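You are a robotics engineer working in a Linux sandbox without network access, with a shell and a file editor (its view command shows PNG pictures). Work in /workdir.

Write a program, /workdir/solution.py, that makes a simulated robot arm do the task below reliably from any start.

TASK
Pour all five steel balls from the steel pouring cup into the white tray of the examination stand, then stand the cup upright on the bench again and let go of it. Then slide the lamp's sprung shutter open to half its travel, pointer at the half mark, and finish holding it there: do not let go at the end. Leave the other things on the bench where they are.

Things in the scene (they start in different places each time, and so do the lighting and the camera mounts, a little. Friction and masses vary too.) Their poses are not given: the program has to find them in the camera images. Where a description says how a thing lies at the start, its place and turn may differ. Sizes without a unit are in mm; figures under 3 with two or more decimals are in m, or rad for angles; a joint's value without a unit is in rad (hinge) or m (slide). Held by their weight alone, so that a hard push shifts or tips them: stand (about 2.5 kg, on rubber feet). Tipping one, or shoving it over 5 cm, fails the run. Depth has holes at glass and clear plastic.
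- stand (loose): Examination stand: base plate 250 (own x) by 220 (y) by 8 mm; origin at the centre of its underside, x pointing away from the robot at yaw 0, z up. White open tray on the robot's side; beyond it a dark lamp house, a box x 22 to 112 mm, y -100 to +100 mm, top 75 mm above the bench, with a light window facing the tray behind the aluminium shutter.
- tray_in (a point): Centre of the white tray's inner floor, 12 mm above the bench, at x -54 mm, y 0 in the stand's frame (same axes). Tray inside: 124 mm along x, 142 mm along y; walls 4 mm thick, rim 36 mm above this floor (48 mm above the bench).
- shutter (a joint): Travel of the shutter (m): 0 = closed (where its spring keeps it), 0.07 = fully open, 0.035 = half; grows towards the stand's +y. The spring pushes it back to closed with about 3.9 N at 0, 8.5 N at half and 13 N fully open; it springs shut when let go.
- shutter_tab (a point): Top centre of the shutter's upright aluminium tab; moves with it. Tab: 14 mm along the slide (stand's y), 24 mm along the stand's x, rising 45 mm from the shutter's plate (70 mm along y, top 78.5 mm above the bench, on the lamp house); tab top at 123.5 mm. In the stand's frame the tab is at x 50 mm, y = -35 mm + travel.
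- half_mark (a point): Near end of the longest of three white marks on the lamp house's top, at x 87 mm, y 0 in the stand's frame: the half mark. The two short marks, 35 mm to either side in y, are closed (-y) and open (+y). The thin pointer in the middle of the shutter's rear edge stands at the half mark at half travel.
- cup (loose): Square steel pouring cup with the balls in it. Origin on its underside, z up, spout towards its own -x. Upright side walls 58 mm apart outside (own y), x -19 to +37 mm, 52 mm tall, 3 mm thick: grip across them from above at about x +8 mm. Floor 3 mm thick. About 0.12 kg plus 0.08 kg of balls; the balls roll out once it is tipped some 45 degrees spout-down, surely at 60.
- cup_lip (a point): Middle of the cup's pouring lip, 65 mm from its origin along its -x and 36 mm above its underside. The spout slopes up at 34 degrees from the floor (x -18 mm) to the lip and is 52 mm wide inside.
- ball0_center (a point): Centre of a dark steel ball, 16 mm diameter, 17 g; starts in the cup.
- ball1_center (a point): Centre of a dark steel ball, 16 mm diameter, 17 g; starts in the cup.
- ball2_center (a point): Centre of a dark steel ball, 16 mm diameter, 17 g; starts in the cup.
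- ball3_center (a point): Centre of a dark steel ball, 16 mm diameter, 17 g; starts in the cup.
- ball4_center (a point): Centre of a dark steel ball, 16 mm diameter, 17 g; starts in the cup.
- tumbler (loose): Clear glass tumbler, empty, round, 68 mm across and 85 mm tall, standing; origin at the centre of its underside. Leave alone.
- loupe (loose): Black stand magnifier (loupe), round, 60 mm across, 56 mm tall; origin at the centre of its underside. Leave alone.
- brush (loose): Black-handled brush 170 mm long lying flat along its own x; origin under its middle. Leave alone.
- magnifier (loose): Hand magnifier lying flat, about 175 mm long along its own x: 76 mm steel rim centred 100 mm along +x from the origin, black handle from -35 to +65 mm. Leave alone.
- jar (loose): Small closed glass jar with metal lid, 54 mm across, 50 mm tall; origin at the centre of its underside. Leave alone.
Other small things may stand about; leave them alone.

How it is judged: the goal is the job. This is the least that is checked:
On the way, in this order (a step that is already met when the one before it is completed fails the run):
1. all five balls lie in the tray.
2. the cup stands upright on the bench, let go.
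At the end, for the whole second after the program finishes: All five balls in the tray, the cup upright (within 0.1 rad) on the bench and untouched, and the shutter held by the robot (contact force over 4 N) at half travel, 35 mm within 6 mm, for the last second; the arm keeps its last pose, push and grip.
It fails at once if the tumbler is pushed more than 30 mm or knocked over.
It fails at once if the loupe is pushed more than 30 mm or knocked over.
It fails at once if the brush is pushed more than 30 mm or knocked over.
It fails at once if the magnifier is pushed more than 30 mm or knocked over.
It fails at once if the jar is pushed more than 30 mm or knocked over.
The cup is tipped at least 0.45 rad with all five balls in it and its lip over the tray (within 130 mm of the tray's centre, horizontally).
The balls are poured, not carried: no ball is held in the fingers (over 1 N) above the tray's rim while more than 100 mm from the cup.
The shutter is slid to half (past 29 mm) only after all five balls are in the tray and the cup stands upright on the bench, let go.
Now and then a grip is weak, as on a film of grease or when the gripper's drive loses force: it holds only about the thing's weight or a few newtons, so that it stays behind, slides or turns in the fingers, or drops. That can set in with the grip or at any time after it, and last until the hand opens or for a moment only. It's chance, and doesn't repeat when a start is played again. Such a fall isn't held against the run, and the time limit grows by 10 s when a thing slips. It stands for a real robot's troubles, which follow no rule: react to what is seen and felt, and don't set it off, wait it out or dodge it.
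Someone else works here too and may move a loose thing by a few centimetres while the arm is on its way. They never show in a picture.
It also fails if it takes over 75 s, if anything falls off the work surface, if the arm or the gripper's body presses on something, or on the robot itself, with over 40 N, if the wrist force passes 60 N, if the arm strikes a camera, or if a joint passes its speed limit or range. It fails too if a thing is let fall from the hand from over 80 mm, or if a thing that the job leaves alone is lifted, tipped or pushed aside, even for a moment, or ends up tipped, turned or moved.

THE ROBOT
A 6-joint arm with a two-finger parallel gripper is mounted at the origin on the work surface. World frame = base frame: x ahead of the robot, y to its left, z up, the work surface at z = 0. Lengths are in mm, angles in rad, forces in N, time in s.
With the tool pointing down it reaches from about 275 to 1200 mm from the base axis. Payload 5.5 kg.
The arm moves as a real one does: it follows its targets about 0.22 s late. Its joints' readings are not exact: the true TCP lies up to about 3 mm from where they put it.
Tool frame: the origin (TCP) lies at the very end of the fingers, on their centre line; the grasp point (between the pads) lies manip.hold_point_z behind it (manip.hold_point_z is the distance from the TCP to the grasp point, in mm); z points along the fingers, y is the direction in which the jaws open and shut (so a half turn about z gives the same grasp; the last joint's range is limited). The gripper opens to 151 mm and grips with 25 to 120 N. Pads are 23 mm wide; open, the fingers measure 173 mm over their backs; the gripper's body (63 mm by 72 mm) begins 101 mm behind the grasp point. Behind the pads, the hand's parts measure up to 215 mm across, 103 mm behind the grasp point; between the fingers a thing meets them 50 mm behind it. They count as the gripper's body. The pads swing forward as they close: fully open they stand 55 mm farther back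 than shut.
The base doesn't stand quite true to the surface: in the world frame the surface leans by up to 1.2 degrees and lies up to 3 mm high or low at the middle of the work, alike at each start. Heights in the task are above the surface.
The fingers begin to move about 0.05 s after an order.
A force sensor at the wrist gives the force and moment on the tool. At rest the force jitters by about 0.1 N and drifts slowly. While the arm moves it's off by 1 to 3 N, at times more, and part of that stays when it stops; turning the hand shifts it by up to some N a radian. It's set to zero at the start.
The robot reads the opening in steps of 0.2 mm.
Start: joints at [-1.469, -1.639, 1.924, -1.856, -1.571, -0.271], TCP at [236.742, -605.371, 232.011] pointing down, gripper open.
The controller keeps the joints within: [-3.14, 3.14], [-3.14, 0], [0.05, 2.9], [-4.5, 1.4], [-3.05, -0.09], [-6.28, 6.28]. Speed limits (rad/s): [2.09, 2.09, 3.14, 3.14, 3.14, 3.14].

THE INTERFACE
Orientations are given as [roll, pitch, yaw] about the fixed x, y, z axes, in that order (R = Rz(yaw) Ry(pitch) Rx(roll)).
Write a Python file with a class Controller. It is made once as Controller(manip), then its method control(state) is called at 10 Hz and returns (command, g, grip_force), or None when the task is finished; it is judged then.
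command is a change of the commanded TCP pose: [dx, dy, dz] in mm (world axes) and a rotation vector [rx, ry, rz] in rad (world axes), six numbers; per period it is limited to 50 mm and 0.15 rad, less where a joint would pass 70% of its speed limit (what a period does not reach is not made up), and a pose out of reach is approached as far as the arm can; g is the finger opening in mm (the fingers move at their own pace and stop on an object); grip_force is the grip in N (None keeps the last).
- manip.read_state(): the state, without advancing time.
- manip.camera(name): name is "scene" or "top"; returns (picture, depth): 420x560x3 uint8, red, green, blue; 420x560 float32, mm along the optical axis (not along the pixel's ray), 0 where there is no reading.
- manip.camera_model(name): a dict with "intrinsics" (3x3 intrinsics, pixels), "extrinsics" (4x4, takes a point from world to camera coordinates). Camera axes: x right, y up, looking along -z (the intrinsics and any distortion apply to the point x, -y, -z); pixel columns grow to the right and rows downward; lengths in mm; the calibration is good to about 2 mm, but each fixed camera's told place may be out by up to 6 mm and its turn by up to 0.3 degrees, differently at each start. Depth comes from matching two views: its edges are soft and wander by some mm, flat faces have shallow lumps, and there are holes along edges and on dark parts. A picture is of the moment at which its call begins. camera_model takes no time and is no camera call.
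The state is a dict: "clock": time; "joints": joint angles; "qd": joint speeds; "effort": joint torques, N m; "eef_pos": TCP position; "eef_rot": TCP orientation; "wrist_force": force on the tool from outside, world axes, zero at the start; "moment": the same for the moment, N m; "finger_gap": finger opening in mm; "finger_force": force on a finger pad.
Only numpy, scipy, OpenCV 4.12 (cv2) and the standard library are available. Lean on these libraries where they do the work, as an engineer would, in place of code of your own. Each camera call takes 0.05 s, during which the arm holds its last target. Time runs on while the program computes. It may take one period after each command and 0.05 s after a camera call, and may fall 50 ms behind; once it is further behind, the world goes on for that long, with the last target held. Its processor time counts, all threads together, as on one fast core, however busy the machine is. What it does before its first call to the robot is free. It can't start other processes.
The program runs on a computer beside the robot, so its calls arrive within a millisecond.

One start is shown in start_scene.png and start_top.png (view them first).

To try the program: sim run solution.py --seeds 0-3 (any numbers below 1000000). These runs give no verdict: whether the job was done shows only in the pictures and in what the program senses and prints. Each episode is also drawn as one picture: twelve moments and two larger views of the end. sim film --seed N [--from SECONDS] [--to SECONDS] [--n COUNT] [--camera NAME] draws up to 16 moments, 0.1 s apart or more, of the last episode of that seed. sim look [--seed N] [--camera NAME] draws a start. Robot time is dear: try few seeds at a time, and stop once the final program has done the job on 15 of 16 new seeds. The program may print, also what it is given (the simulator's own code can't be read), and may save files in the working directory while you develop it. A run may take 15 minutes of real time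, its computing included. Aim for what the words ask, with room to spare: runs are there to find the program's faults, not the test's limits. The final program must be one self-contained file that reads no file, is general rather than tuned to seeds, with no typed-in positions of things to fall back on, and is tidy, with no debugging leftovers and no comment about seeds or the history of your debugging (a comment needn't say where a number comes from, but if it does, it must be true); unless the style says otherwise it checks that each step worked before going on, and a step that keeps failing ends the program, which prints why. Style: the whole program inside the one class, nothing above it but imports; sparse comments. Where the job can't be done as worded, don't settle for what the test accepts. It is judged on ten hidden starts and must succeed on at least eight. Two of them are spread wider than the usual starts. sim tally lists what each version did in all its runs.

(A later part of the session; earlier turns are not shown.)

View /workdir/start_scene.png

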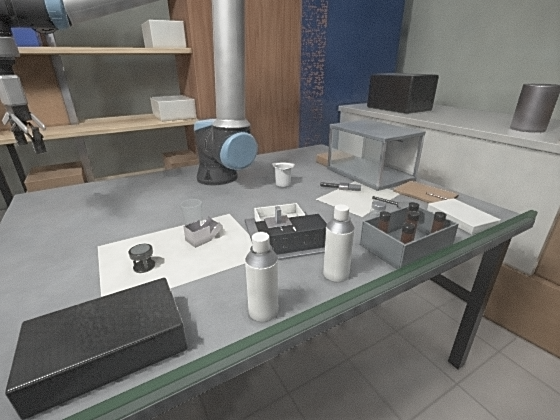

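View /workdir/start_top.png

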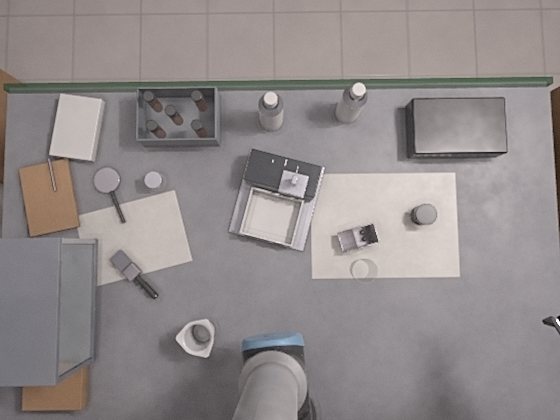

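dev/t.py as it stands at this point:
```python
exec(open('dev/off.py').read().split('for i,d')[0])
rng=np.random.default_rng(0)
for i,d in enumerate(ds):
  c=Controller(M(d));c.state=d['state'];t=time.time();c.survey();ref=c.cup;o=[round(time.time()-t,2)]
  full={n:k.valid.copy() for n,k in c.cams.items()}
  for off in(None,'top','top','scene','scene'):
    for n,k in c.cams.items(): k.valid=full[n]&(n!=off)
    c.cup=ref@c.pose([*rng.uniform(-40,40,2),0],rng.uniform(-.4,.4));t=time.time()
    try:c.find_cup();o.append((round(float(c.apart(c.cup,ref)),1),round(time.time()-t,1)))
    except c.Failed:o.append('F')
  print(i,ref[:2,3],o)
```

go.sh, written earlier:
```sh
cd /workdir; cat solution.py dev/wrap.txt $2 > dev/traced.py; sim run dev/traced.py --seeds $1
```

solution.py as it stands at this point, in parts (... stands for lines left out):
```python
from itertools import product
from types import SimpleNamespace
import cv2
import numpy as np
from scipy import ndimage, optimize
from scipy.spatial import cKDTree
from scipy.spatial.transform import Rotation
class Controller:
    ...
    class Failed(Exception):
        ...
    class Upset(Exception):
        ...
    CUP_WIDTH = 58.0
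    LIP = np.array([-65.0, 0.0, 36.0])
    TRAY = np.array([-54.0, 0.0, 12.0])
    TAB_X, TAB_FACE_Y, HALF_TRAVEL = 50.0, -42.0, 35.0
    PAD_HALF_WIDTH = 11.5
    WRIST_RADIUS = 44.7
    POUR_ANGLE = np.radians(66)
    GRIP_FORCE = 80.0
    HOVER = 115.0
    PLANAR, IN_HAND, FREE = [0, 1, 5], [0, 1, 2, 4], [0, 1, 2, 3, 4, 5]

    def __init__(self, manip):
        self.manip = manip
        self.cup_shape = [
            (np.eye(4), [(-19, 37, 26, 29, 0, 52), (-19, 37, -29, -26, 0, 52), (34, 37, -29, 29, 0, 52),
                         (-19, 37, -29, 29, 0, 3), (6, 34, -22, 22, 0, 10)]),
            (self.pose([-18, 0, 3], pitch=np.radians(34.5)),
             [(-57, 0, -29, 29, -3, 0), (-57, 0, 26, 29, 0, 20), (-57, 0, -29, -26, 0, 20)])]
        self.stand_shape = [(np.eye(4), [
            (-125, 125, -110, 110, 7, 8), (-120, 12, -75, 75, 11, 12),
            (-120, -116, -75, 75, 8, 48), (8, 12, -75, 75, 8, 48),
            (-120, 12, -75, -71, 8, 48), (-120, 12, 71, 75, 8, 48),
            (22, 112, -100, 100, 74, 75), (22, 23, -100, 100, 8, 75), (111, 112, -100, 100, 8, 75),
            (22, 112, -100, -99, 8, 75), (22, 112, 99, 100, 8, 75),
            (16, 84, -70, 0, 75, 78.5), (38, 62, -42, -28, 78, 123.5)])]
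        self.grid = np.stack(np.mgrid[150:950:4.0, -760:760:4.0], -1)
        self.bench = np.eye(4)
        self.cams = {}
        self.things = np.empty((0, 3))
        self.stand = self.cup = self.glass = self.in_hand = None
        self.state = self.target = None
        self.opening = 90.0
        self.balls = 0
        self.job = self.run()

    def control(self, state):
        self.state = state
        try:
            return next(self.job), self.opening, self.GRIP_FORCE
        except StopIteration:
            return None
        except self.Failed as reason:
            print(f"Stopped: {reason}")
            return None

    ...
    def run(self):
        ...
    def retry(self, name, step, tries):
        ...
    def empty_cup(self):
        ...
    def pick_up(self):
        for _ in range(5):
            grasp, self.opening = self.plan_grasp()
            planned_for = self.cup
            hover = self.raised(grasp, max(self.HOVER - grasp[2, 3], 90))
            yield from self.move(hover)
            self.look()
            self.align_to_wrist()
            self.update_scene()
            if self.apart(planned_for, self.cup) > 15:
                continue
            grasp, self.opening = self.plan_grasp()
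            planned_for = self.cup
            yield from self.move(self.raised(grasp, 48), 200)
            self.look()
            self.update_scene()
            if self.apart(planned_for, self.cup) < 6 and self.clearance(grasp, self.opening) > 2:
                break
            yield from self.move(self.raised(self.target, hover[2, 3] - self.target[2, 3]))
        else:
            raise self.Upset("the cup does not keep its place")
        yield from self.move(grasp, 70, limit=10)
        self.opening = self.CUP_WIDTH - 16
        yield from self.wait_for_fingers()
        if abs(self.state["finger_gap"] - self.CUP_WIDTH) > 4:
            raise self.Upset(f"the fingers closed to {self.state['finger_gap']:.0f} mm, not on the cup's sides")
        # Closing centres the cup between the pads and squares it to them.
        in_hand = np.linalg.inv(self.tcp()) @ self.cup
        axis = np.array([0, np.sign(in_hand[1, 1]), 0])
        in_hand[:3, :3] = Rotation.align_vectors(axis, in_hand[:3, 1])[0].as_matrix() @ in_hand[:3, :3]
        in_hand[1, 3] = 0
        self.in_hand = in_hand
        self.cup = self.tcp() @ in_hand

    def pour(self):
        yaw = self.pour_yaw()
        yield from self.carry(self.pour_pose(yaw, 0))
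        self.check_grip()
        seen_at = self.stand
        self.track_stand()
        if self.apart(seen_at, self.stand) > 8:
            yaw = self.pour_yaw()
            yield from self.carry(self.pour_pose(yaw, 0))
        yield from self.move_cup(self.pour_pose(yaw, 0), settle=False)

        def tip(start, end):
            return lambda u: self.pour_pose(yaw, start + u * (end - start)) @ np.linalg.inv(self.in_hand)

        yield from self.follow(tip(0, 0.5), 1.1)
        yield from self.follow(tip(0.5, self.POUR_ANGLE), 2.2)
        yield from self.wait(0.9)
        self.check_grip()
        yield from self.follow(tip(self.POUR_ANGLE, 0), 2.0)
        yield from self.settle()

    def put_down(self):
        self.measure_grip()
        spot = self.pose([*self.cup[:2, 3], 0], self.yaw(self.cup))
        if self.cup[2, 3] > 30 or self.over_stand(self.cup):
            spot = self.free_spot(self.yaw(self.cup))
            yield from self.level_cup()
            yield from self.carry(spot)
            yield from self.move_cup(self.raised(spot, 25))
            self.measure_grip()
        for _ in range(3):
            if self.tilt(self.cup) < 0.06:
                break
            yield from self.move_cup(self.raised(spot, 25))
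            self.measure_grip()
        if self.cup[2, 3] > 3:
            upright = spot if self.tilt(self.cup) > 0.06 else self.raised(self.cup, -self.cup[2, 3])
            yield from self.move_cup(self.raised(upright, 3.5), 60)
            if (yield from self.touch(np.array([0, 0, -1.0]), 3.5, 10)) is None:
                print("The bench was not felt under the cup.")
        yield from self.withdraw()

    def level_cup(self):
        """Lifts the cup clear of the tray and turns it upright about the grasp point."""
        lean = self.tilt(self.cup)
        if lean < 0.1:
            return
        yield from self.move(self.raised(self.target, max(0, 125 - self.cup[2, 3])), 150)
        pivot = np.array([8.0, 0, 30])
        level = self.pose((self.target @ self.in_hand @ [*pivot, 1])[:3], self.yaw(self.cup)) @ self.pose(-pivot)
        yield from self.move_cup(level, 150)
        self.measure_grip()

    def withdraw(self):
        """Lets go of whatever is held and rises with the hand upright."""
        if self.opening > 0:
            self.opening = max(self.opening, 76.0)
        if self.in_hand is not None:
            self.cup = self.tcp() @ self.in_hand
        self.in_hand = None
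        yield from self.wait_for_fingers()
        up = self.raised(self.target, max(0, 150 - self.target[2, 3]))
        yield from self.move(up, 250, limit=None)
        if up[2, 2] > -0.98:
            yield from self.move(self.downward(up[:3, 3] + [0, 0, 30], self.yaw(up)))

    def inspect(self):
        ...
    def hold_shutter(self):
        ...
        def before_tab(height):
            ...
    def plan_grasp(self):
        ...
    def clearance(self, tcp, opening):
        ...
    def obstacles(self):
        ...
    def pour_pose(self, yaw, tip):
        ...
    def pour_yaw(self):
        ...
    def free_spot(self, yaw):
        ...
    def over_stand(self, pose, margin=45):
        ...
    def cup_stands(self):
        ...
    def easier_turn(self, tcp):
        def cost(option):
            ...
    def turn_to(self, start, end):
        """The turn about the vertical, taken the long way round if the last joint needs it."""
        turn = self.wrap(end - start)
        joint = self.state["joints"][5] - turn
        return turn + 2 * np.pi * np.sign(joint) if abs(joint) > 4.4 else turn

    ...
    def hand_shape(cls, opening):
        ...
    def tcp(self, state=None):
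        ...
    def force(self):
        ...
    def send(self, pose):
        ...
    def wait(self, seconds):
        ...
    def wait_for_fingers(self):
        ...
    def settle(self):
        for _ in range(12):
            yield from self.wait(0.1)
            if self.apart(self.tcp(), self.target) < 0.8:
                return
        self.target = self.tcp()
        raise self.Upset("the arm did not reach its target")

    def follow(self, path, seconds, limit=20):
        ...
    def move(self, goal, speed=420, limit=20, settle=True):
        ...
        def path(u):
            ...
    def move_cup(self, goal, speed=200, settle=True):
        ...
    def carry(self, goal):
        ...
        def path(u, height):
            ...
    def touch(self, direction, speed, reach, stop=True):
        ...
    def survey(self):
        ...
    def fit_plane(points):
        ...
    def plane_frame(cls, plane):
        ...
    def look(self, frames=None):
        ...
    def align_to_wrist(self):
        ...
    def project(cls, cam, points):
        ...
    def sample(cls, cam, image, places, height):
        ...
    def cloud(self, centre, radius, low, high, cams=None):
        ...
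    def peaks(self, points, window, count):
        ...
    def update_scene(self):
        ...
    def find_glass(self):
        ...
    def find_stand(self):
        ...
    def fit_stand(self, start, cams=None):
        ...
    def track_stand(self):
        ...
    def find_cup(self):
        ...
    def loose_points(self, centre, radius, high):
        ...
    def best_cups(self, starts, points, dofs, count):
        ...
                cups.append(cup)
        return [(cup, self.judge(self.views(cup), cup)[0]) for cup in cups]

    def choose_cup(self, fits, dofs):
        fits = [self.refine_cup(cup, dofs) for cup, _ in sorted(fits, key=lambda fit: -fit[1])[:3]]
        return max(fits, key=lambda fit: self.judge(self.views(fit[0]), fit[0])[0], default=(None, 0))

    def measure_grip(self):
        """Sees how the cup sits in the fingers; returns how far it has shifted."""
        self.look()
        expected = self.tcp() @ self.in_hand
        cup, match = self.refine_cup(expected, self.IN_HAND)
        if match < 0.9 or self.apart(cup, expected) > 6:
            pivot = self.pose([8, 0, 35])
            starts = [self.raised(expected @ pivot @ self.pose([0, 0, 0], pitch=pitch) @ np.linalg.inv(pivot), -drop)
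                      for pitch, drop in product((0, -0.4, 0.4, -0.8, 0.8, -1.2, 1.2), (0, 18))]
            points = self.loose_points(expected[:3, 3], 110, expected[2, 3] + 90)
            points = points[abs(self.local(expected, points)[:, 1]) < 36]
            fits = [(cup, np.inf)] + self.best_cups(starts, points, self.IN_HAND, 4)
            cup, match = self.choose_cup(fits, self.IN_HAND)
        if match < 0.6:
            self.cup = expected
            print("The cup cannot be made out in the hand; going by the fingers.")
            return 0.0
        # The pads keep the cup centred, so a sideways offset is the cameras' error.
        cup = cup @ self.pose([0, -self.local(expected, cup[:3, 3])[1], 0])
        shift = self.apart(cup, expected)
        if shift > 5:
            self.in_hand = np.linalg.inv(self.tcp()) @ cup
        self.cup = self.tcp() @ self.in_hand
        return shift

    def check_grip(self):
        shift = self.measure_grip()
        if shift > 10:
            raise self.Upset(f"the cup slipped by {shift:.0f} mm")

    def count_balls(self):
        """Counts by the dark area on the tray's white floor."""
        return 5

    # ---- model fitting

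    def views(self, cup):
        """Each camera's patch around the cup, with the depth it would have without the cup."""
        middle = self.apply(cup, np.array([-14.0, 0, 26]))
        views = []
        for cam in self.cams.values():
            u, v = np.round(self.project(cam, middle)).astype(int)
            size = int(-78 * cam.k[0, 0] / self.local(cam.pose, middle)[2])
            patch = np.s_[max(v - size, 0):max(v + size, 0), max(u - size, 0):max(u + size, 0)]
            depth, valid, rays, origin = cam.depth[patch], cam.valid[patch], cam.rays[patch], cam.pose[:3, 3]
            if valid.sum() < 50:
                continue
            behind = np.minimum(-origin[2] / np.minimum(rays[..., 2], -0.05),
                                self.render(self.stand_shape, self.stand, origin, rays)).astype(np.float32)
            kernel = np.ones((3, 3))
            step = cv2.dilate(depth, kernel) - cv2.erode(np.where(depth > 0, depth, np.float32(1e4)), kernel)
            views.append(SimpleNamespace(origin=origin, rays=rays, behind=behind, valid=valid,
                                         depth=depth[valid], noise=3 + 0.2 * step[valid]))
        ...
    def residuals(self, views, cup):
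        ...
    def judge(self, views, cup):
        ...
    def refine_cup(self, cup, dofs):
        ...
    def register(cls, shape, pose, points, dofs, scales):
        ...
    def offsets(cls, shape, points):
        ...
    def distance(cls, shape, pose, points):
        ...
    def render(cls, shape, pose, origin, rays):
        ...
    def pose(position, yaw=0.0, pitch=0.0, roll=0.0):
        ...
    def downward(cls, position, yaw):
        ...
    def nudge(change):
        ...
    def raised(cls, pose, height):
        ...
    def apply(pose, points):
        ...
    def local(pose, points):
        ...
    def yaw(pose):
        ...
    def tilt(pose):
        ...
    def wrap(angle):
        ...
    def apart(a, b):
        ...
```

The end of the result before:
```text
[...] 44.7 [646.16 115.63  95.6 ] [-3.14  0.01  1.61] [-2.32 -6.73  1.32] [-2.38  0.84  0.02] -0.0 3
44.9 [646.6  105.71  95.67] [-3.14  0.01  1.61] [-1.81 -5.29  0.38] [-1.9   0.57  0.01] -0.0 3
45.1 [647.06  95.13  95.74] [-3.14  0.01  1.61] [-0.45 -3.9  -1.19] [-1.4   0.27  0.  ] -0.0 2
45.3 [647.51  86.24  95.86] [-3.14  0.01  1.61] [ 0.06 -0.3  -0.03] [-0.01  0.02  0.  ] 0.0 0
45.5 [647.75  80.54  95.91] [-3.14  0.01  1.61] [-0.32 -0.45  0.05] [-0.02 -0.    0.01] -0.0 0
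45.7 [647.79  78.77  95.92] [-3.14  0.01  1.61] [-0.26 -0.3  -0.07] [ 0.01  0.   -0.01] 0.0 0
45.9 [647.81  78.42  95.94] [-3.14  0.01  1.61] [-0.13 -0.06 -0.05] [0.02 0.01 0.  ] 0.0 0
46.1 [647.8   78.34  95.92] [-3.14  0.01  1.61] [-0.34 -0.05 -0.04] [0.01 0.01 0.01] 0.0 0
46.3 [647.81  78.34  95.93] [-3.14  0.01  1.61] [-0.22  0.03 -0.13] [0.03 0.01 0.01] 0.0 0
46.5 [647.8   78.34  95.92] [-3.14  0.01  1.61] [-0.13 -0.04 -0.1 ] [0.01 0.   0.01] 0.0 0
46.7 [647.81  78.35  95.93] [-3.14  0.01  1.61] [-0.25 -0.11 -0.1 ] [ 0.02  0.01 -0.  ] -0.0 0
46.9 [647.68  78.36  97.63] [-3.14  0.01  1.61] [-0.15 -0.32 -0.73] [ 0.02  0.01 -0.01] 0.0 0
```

```bash
cd /workdir; cat > dev/rp.py <<'E'
import sys,pickle,numpy as np,cv2,time
sys.path.insert(0,'/workdir')
from solution import Controller
from types import SimpleNamespace as NS
np.set_printoptions(precision=1,suppress=True,linewidth=200)
def load(n): return pickle.load(open('/workdir/data/run%s.pkl'%n,'rb'))
def ctl(l,C=Controller):
    m=NS(read_state=lambda:l['state'],camera=lambda n:l['cams'][n][:2]);c=C(m)
    for k in('bench','stand','cup','in_hand','glass','things'):setattr(c,k,l[k])
    for n,(p,d,pose,k) in l['cams'].items():
        v,u=np.indices(d.shape);rays=np.stack([(u-k[0,2])/k[0,0],(k[1,2]-v)/k[1,1],-np.ones(d.shape)],-1)
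        c.cams[n]=NS(k=k,pose=pose.copy(),rays=(rays@pose[:3,:3].T).astype('f4'))
    c.look();c.target=c.tcp();return c
def panel(c,cup):
    out=[]
    mid=c.apply(cup,np.array([-14.,0,26]))
    for cam,v in zip(c.cams.values(),c.views(cup)):
        u,w=np.round(c.project(cam,mid)).astype(int);s=v.valid.shape[0]//2;pt=np.s_[w-s:w+s,u-s:u+s]
        z=-c.local(cam.pose,mid)[2]
        col=lambda d:cv2.applyColorMap(np.clip((d-z+60)*1.1,0,255).astype('u1'),cv2.COLORMAP_TURBO)
        a=col(cam.depth[pt]);a[~v.valid]=128;a[cam.depth[pt]==0]=0
        r=np.zeros(v.valid.shape);r[v.valid]=c.residuals([v],cup)
        rr=np.clip(np.dstack([255-40*r.clip(0),255-40*abs(r),255+40*r.clip(None,0)]),0,255).astype('u1');rr[~v.valid]=128
        m=col(np.minimum(v.behind,c.render(c.cup_shape,cup,v.origin,v.rays)))
        out+=[cv2.resize(x,(220,220),interpolation=0) for x in(cam.picture[pt][...,::-1],a,m,rr)]
    return np.hstack(out)
E
cat > dev/t.py <<'E'
from rp import *
L=load('000');rows=[]
for l in L['looks']:
    if l['in_hand'] is None: continue
    c=ctl(l);e=c.tcp()@c.in_hand;cup,m=c.refine_cup(e,c.IN_HAND);print(l['state']['clock'],l['state']['joints'],c.local(e,cup[:3,3]),m,[np.r_[c.apply(np.eye(4),c.register(c.cup_shape,e,c.cloud(e[:3,3],80,e[2,3]-40,e[2,3]+70,[k]),[0,1,2],(8,5,4,3,3,3))[0][:3,3])-e[:3,3]] for k in c.cams.values()]);rows.append(panel(c,cup))
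cv2.imwrite('pics/a.png',np.vstack(rows))
l=[l for l in L['looks'] if 35<l['state']['clock']<36][0];c=ctl(l);t=c.cams['top']
g=c.apply(c.stand,np.dstack([*np.mgrid[-130:22:.3,-85:85:.3],np.zeros((507,567))]))[...,:2]
cv2.imwrite('pics/b.png',c.sample(t,t.picture,g,20)[...,::-1])
E
python3 dev/t.py
```

View /workdir/pics/a.png

View /workdir/pics/b.png

```text
6.625 [-1.  -1.4  2.1 -2.2 -1.6  1.5] [-0.2  1.1 -0.4] 0.9609984399375975 [array([3. , 3.2, 3.7]), array([ 2.6, -1.4,  1.4])]
11.525 [ 0.  -1.7  2.2 -2.1 -1.6  4.7] [-5.6 -0.1 -2.8] 0.8747228381374723 [array([  2.4, -12.1,   0.7]), array([ 0.3, -1.3, -2.4])]
25.2333 [-0.6 -1.4  2.3 -1.5 -0.7 -2.6] [4.5 1.7 2.6] 0.9055793991416309 [array([-2.6, -3.1,  6.4]), array([ 0.4, -7.5,  2.8])]
27.6333 [ 0.1 -1.6  2.2 -2.2 -1.6 -1.5] [-3.2 -0.1 -1.8] 0.8960096735187424 [array([-0.3, -3.6,  0. ]), array([ 0.1,  0.8, -1. ])]
31.6333 [-0.6 -1.6  2.3 -2.2 -1.6 -2.2] [-1.1  0.9 -0. ] 0.8987854251012146 [array([  4. ,   2.2, -22.1]), array([-0.4,  3. , -4.5])]
```

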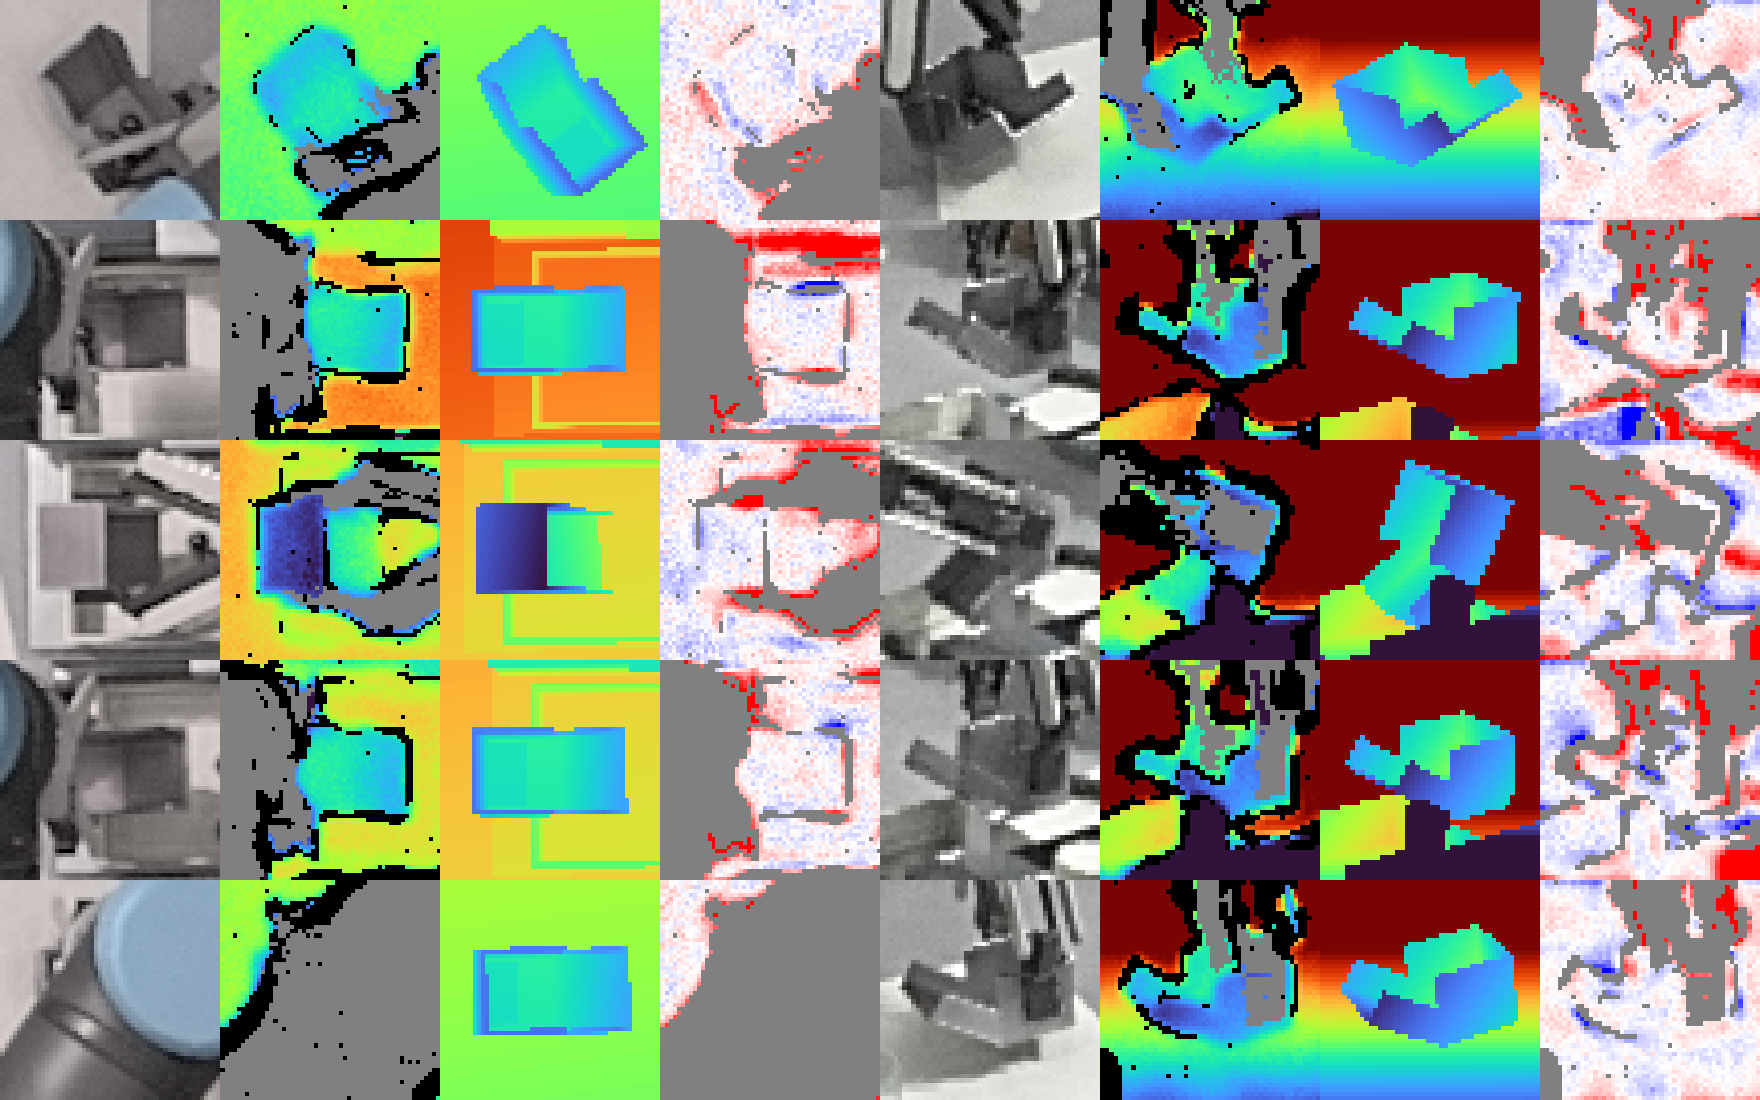

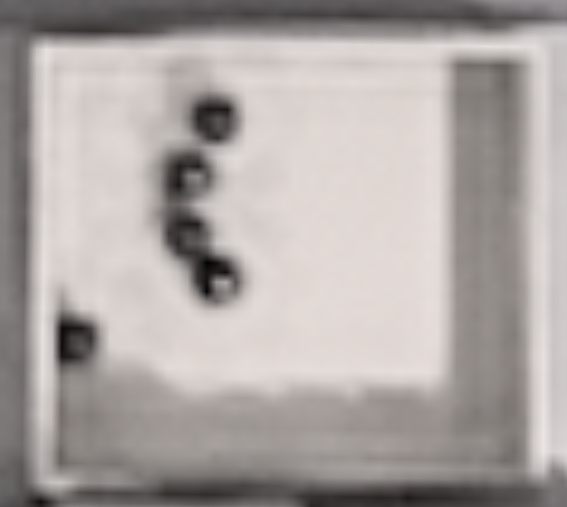

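```bash
cd /workdir; cat > dev/ed.py <<'E'
s=open('/workdir/solution.py').read()
def rep(a,b):
    global s
    assert s.count(a)==1,(a,s.count(a)); s=s.replace(a,b)
def between(a,b,new):
    global s
    i=s.index(a);j=s.index(b,i);s=s[:i]+new+s[j:]
def save(): open('/workdir/solution.py','w').write(s)
E
cat > dev/e.py <<'E'
from ed import *
rep("    GRIP_FORCE = 80.0\n","    GRIP, FIRM_GRIP = 35.0, 100.0\n")
rep("self.opening, self.GRIP_FORCE","self.opening, self.grip")
rep("        self.opening = 90.0\n","        self.opening, self.grip = 90.0, self.GRIP\n")
rep("        self.opening = self.CUP_WIDTH - 16\n","        self.opening, self.grip = self.CUP_WIDTH - 16, self.GRIP\n")
between("    def pour(self):","        yield from self.move_cup(self.pour_pose(yaw, 0), settle",'''    def pour(self):
        yaw, seen_at = self.pour_yaw(), self.stand
        yield from self.carry(self.pour_pose(yaw, 0))
        self.check_grip()
        if self.apart(seen_at, self.stand) > 8:
            yaw = self.pour_yaw()
            yield from self.carry(self.pour_pose(yaw, 0))
            self.check_grip()
''')
between("    def put_down(self):","    def withdraw",'''    def put_down(self):
        self.measure_grip()
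        spot = self.pose([*self.cup[:2, 3], 0], self.yaw(self.cup))
        far = self.cup[2, 3] > 30 or self.over_stand(self.cup)
        yield from self.level_cup(100 if far else 20)
        if far:
            spot = self.free_spot(self.yaw(self.cup))
            yield from self.carry(spot)
            self.measure_grip()
        for _ in range(3):
            if self.cup[2, 3] < 20 and self.tilt(self.cup) < 0.07:
                break
            yield from self.move_cup(self.raised(spot, 14), 150)
            self.measure_grip()
        height = min(self.cup[2, 3], self.seen_height)
        if height > 4.5:
            yield from self.move(self.raised(self.target, 4 - height), 30, limit=6)
        if height > 2 and (yield from self.touch(np.array([0, 0, -1.0]), 4.0, 12)) is None:
            print("The bench was not felt under the cup.")
        yield from self.withdraw()

    def level_cup(self, height):
        """Lifts a leaning cup clear and turns it upright about the grasp point."""
        if self.tilt(self.cup) < 0.15:
            return
        yield from self.move(self.raised(self.target, max(0, height - self.cup[2, 3])), 150)
        pivot = np.array([8.0, 0, 30])
        level = self.pose(self.apply(self.target @ self.in_hand, pivot), self.yaw(self.cup)) @ self.pose(-pivot)
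        yield from self.move_cup(level, 150)
        self.measure_grip()

''')
rep("        self.balls = 0\n","        self.balls, self.seen_height = 0, 0.0\n")
rep('''        joint = self.state["joints"][5] - turn
        return turn + 2 * np.pi * np.sign(joint) if abs(joint) > 4.4 else turn''','''        joint = self.state["joints"][5] - turn
        return turn + 2 * np.pi * np.sign(joint) if abs(joint) > 5.0 and abs(turn) > 0.6 else turn''')
rep("self.target) < 0.8:",'self.target) < 3 and abs(self.state["qd"]).max() < 0.012:')
rep("for _ in range(12):\n            yield from self.wait(0.1)","for _ in range(15):\n            yield from self.wait(0.1)")
between("    def measure_grip(self):","    # ---- model fitting",'''    def measure_grip(self):
        """Sees how the cup sits in the fingers; returns whether it has slipped."""
        self.look()
        self.track_stand()
        expected = self.tcp() @ self.in_hand
        cup, match = self.refine_cup(expected, self.IN_HAND)
        if match < 0.85 or self.apart(cup, expected) > 6:
            pivot = self.pose([8, 0, 35])
            starts = [self.raised(expected @ pivot @ self.pose([0, 0, 0], pitch=pitch) @ np.linalg.inv(pivot), -drop)
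                      for pitch, drop in product((0, -0.4, 0.4, -0.8, 0.8, -1.2, 1.2), (0, 18))]
            points = self.loose_points(expected[:3, 3], 110, expected[2, 3] + 90)
            points = points[abs(self.local(expected, points)[:, 1]) < 36]
            fits = [(cup, np.inf)] + self.best_cups(starts, points, self.IN_HAND, 6)
            cup, match = self.choose_cup(fits, self.IN_HAND)
        if match < 0.7:
            print("The cup cannot be made out in the hand; going by the fingers.")
            cup = expected
        change = np.linalg.inv(expected) @ cup
        along, across, up = change[:3, 3]
        slipped = abs(along) > 12 or abs(up) > 7 or self.tilt(change) > 0.08
        if slipped:
            # The pads keep the cup centred, so a sideways offset is the cameras' error.
            self.in_hand = np.linalg.inv(self.tcp()) @ cup @ self.pose([0, -across, 0])
            self.grip = self.FIRM_GRIP
        self.cup, self.seen_height = self.tcp() @ self.in_hand, cup[2, 3]
        return slipped

    def check_grip(self):
        if self.measure_grip():
            raise self.Upset("the cup slipped in the fingers")

    def count_balls(self):
        """Counts dark discs on the tray's white floor, as seen from above."""
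        top = self.cams["top"]
        x, y = np.mgrid[-61:62, -70:71]
        places = self.apply(self.stand, np.dstack([x, y, 0 * x]) + self.TRAY)[..., :2]
        grey = self.sample(top, top.picture.mean(2, dtype=np.float32), places, 20)
        dark = (grey < 0.42 * np.percentile(grey, 75)).astype(np.float32)
        disc = np.hypot(*np.mgrid[-8:9, -8:9]) <= 8
        for count in range(6):
            cover = cv2.filter2D(dark, -1, disc / disc.sum(), borderType=cv2.BORDER_CONSTANT)
            if cover.max() < 0.2:
                break
            best = np.unravel_index(cover.argmax(), cover.shape)
            dark[np.hypot(x - x[best], y - y[best]) < 10] = 0
        return count

''')
save()
E
python3 dev/e.py
python3 - <<'E'
s=open('/workdir/dev/wrap.txt').read()
s=s.replace("s.id=len(_gl.glob('/workdir/data/run*.pkl'))","s.id=int.from_bytes(_os.urandom(2),'big')").replace("glob as _gl","os as _os")
s=s.replace("""    def refine_cup(s,c,d):
        s.rc=super().refine_cup(c,d); return s.rc
""","""    def refine_cup(s,c,d):
        s.rc=super().refine_cup(c,d); return s.rc
    def choose_cup(s,c,d):
        s.rc=super().choose_cup(c,d); return s.rc
    def count_balls(s):
        r=super().count_balls(); s.L['looks'][-1]['count']=(r,s.stand); s.p('balls',r); s.dump(); return r
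""").replace("'grip shift %.1f'%r","'grip', 'SLIP' if r else ''")
open('/workdir/dev/wrap.txt','w').write(s)
E
bash dev/go.sh 0-2; bash dev/go.sh 9
```

```text
seed 0: ran (36.43 s, 0.73 s of it while the program computed)
  peaks (forces smoothed over 0.04 s; joint_speed as a share of its limit): {'wrist_N': 9.4, 'joint_speed': 0.34}
  printed:
    run 148
    0.6 cup [ 562.5 -340.5    0. ] -9 tilt 0 m 0.99 d False glass [ 486. -192.] stand [556.5  -5.6]
    2.9 align [ 2.3 -1.3]
    2.9 cup [ 564.5 -340.9    0. ] -9 tilt 0 m 0.98 d 1.0 glass [ 490. -196.] stand [558.9  -7.4]
    4.2 cup [ 564.9 -341.9    0. ] -10 tilt 0 m 0.96 d 1.1 glass [ 490. -196.] stand [558.7  -7.4]
    6.0 grasped [8. 0. 6.] 90.0 16 57.408 38.69804263114929 [-0.8 -0.2  4.1]
    6.8 grip  [-0.6  1.2 -0.2] pitch 0.9 m 0.94 z 17 ff 38
    10.7 grip  [-1.1 -4.6  0.9] pitch -0.3 m 0.82 z 143 ff 38
    15.7 grip  [ 3.2 -1.8 -3.6] pitch -1.1 m 0.89 z 91 ff 38
    18.3 grip  [ 0.9 -3.8  1.5] pitch -2.1 m 0.86 z 68 ff 38
    21.5 grip  [ 0.5 -1.9 -1.8] pitch 2.6 m 0.80 z 105 ff 38
    23.1 grip  [ 2.6 -1.3 -2.5] pitch -0.0 m 0.95 z 14 ff 38
    25.5 touch 5.8 [-1.6  0.3  5.6]
    27.3 cup [ 323.1 -231.6    0. ] 74 tilt 0 m 0.96 d 3.8 glass [ 490. -196.] stand [558.7  -7.7]
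    27.3 balls 5
    29.2 align [-1.7  0.9]
    32.6 touch 10.7 [-1.1 -3.2  0.1]
    35.0 held [ 0.5 -9.7 -1.7]
    Done: five balls in the tray, cup standing, shutter held at half travel.
seed 1: ran (40.14 s, 0.74 s of it while the program computed)
  peaks (forces smoothed over 0.04 s; joint_speed as a share of its limit): {'wrist_N': 9.82, 'joint_speed': 0.35}
  printed:
    run 38094
    0.6 cup [ 517.1 -150.2    0. ] -3 tilt 0 m 0.98 d False glass [ 490. -376.] stand [513.4  40.9]
    3.3 align [ 5.4 -5.3]
    3.3 cup [ 522.9 -156.5    0. ] -4 tilt 0 m 0.99 d 1.3 glass [ 494. -380.] stand [519.   35.5]
    4.6 cup [ 522.9 -155.7    0. ] -3 tilt 0 m 0.96 d 1.0 glass [ 498. -380.] stand [519.5  35.3]
    6.5 grasped [ 8. -0.  6.] 90.0 25 57.408 38.838568925857544 [-0.1  0.4  3.3]
    7.4 grip  [-1.8  0.2  1.3] pitch 1.7 m 0.94 z 17 ff 38
    11.2 grip  [-1.2 -0.1  1.6] pitch -2.9 m 0.92 z 98 ff 38
    15.9 grip  [-2.  -1.9  1.8] pitch -0.5 m 0.90 z 91 ff 39
    18.5 grip  [-2.2 -0.1 -0.3] pitch -0.5 m 0.87 z 68 ff 38
    20.8 grip  [-2.4 -1.5  0.8] pitch 0.3 m 0.88 z 68 ff 38
    22.0 grip  [-1.5 -1.1 -1.7] pitch 0.8 m 0.92 z 14 ff 38
    24.2 touch 4.5 [-1.5  2.2  6.5]
    30.7 cup [ 341.3 -198.8    0. ] 104 tilt 0 m 0.98 d 2.2 glass [ 498. -380.] stand [518.6  35.5]
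    30.7 balls 5
    32.6 align [-0.5 -1.7]
    36.4 touch 13.4 [ 0.8 -4.4 -1.5]
    38.7 held [ 0.3 -8.8 -4.7]
    Done: five balls in the tray, cup standing, shutter held at half travel.
seed 2: ran (38.73 s, 0.82 s of it while the program computed)
  peaks (forces smoothed over 0.04 s; joint_speed as a share of its limit): {'wrist_N': 11.07, 'joint_speed': 0.53}; upsets: ['stand was moved 19 mm at 10.2 s']
  printed:
    run 63067
    0.6 cup [ 546.5 -329.1    0. ] -155 tilt 0 m 0.98 d False glass [ 506. -432.] stand [481.1  95.8]
    3.4 align [ 1.3 -3. ]
    3.5 cup [ 549.1 -331.2    0. ] -155 tilt 0 m 0.97 d 1.7 glass [ 494. -436.] stand [482.5  92.6]
    4.7 cup [ 549.2 -331.4    0. ] -155 tilt 0 m 0.98 d 0.4 glass [ 518. -432.] stand [482.5  93. ]
    6.5 grasped [8. 0. 6.] 90.0 27 57.408 38.24563443660736 [-0.4 -0.1  4.1]
    7.3 grip  [0.9 1.1 1.1] pitch -0.4 m 0.96 z 17 ff 38
    11.9 grip  [ 4.  -1.2  1.8] pitch -4.3 m 0.86 z 143 ff 38
    13.0 grip  [ 1.4 -3.9  2. ] pitch -1.5 m 0.87 z 143 ff 38
    18.0 grip  [ 2.5 -2.4 -0.6] pitch 1.1 m 0.92 z 91 ff 37
    20.6 grip  [ 0.9 -4.6  1.9] pitch 0.7 m 0.88 z 68 ff 37
    24.0 grip  [-0.7 -2.   0. ] pitch 0.9 m 0.84 z 143 ff 37
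    25.8 grip  [ 2.6 -1.6  2.1] pitch -2.4 m 0.89 z 14 ff 37
    28.1 touch 4.3 [-2.3  1.5 11.5]
    29.9 cup [ 597.9 -185.4    0. ] 77 tilt 0 m 0.98 d 1.8 glass [ 506. -436.] stand [499.1  83.4]
    29.9 balls 5
    31.6 align [2.1 1.2]
    34.9 touch 10.0 [-1.2 -3.4 -0. ]
    37.3 held [-1.  -8.6 -0.5]
    Done: five balls in the tray, cup standing, shutter held at half travel.
seed 0 drawn, picture: /workdir/pics/film_18_0.png
seed 1 drawn, picture: /workdir/pics/film_18_1.png
seed 2 drawn, picture: /workdir/pics/film_18_2.png
3 run
seed 9: ran (40.2 s, 0.8 s of it while the program computed)
  peaks (forces smoothed over 0.04 s; joint_speed as a share of its limit): {'wrist_N': 10.47, 'joint_speed': 0.39}; upsets: ['stand was moved 22 mm at 8.4 s']
  printed:
    run 33364
    0.6 cup [ 504.4 -289.3    0. ] 107 tilt 0 m 0.98 d False glass [ 610. -260.] stand [491.6 -48.5]
    2.9 align [ 3.2 -4.9]
    2.9 cup [ 507.5 -294.3    0. ] 106 tilt 0 m 0.95 d 0.6 glass [ 614. -268.] stand [494.6 -52.9]
    4.1 cup [ 507.1 -294.     0. ] 108 tilt 0 m 0.97 d 1.5 glass [ 614. -268.] stand [494.2 -53.1]
    6.0 grasped [ 8. -0. 24.] 90.0 8 56.832 39.00929152965546 [-0.1 -0.   3.5]
    6.8 grip  [-0.3 -2.2  1.2] pitch -0.6 m 0.94 z 17 ff 38
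    9.9 grip  [-2.6 -3.   0.4] pitch 0.5 m 0.84 z 98 ff 38
    11.2 grip  [-1.9 -2.4  0.4] pitch -0.4 m 0.83 z 98 ff 38
    15.8 grip  [ 0.2 -0.9  1.7] pitch -0.6 m 0.94 z 91 ff 39
    18.4 grip  [-2.6 -3.9  1.6] pitch 0.2 m 0.89 z 68 ff 39
    21.2 grip  [ 0.1 -1.7 -2.4] pitch -0.3 m 0.85 z 85 ff 39
    22.6 grip  [-1.  -2.9 -0.1] pitch 1.9 m 0.93 z 14 ff 39
    24.6 touch 2.7 [-0.7  1.8 10.5]
    30.9 cup [ 270.8 -293.6    0. ] 100 tilt 0 m 0.97 d 3.0 glass [ 614. -268.] stand [475.5 -63.9]
    30.9 balls 5
    32.9 align [0.2 1.6]
    36.5 touch 12.1 [-0.3 -3.2 -1.4]
    38.8 held [-0.7 -8.5 -4.6]
    Done: five balls in the tray, cup standing, shutter held at half travel.
seed 9 drawn, picture: /workdir/pics/film_19_9.png
1 run
```

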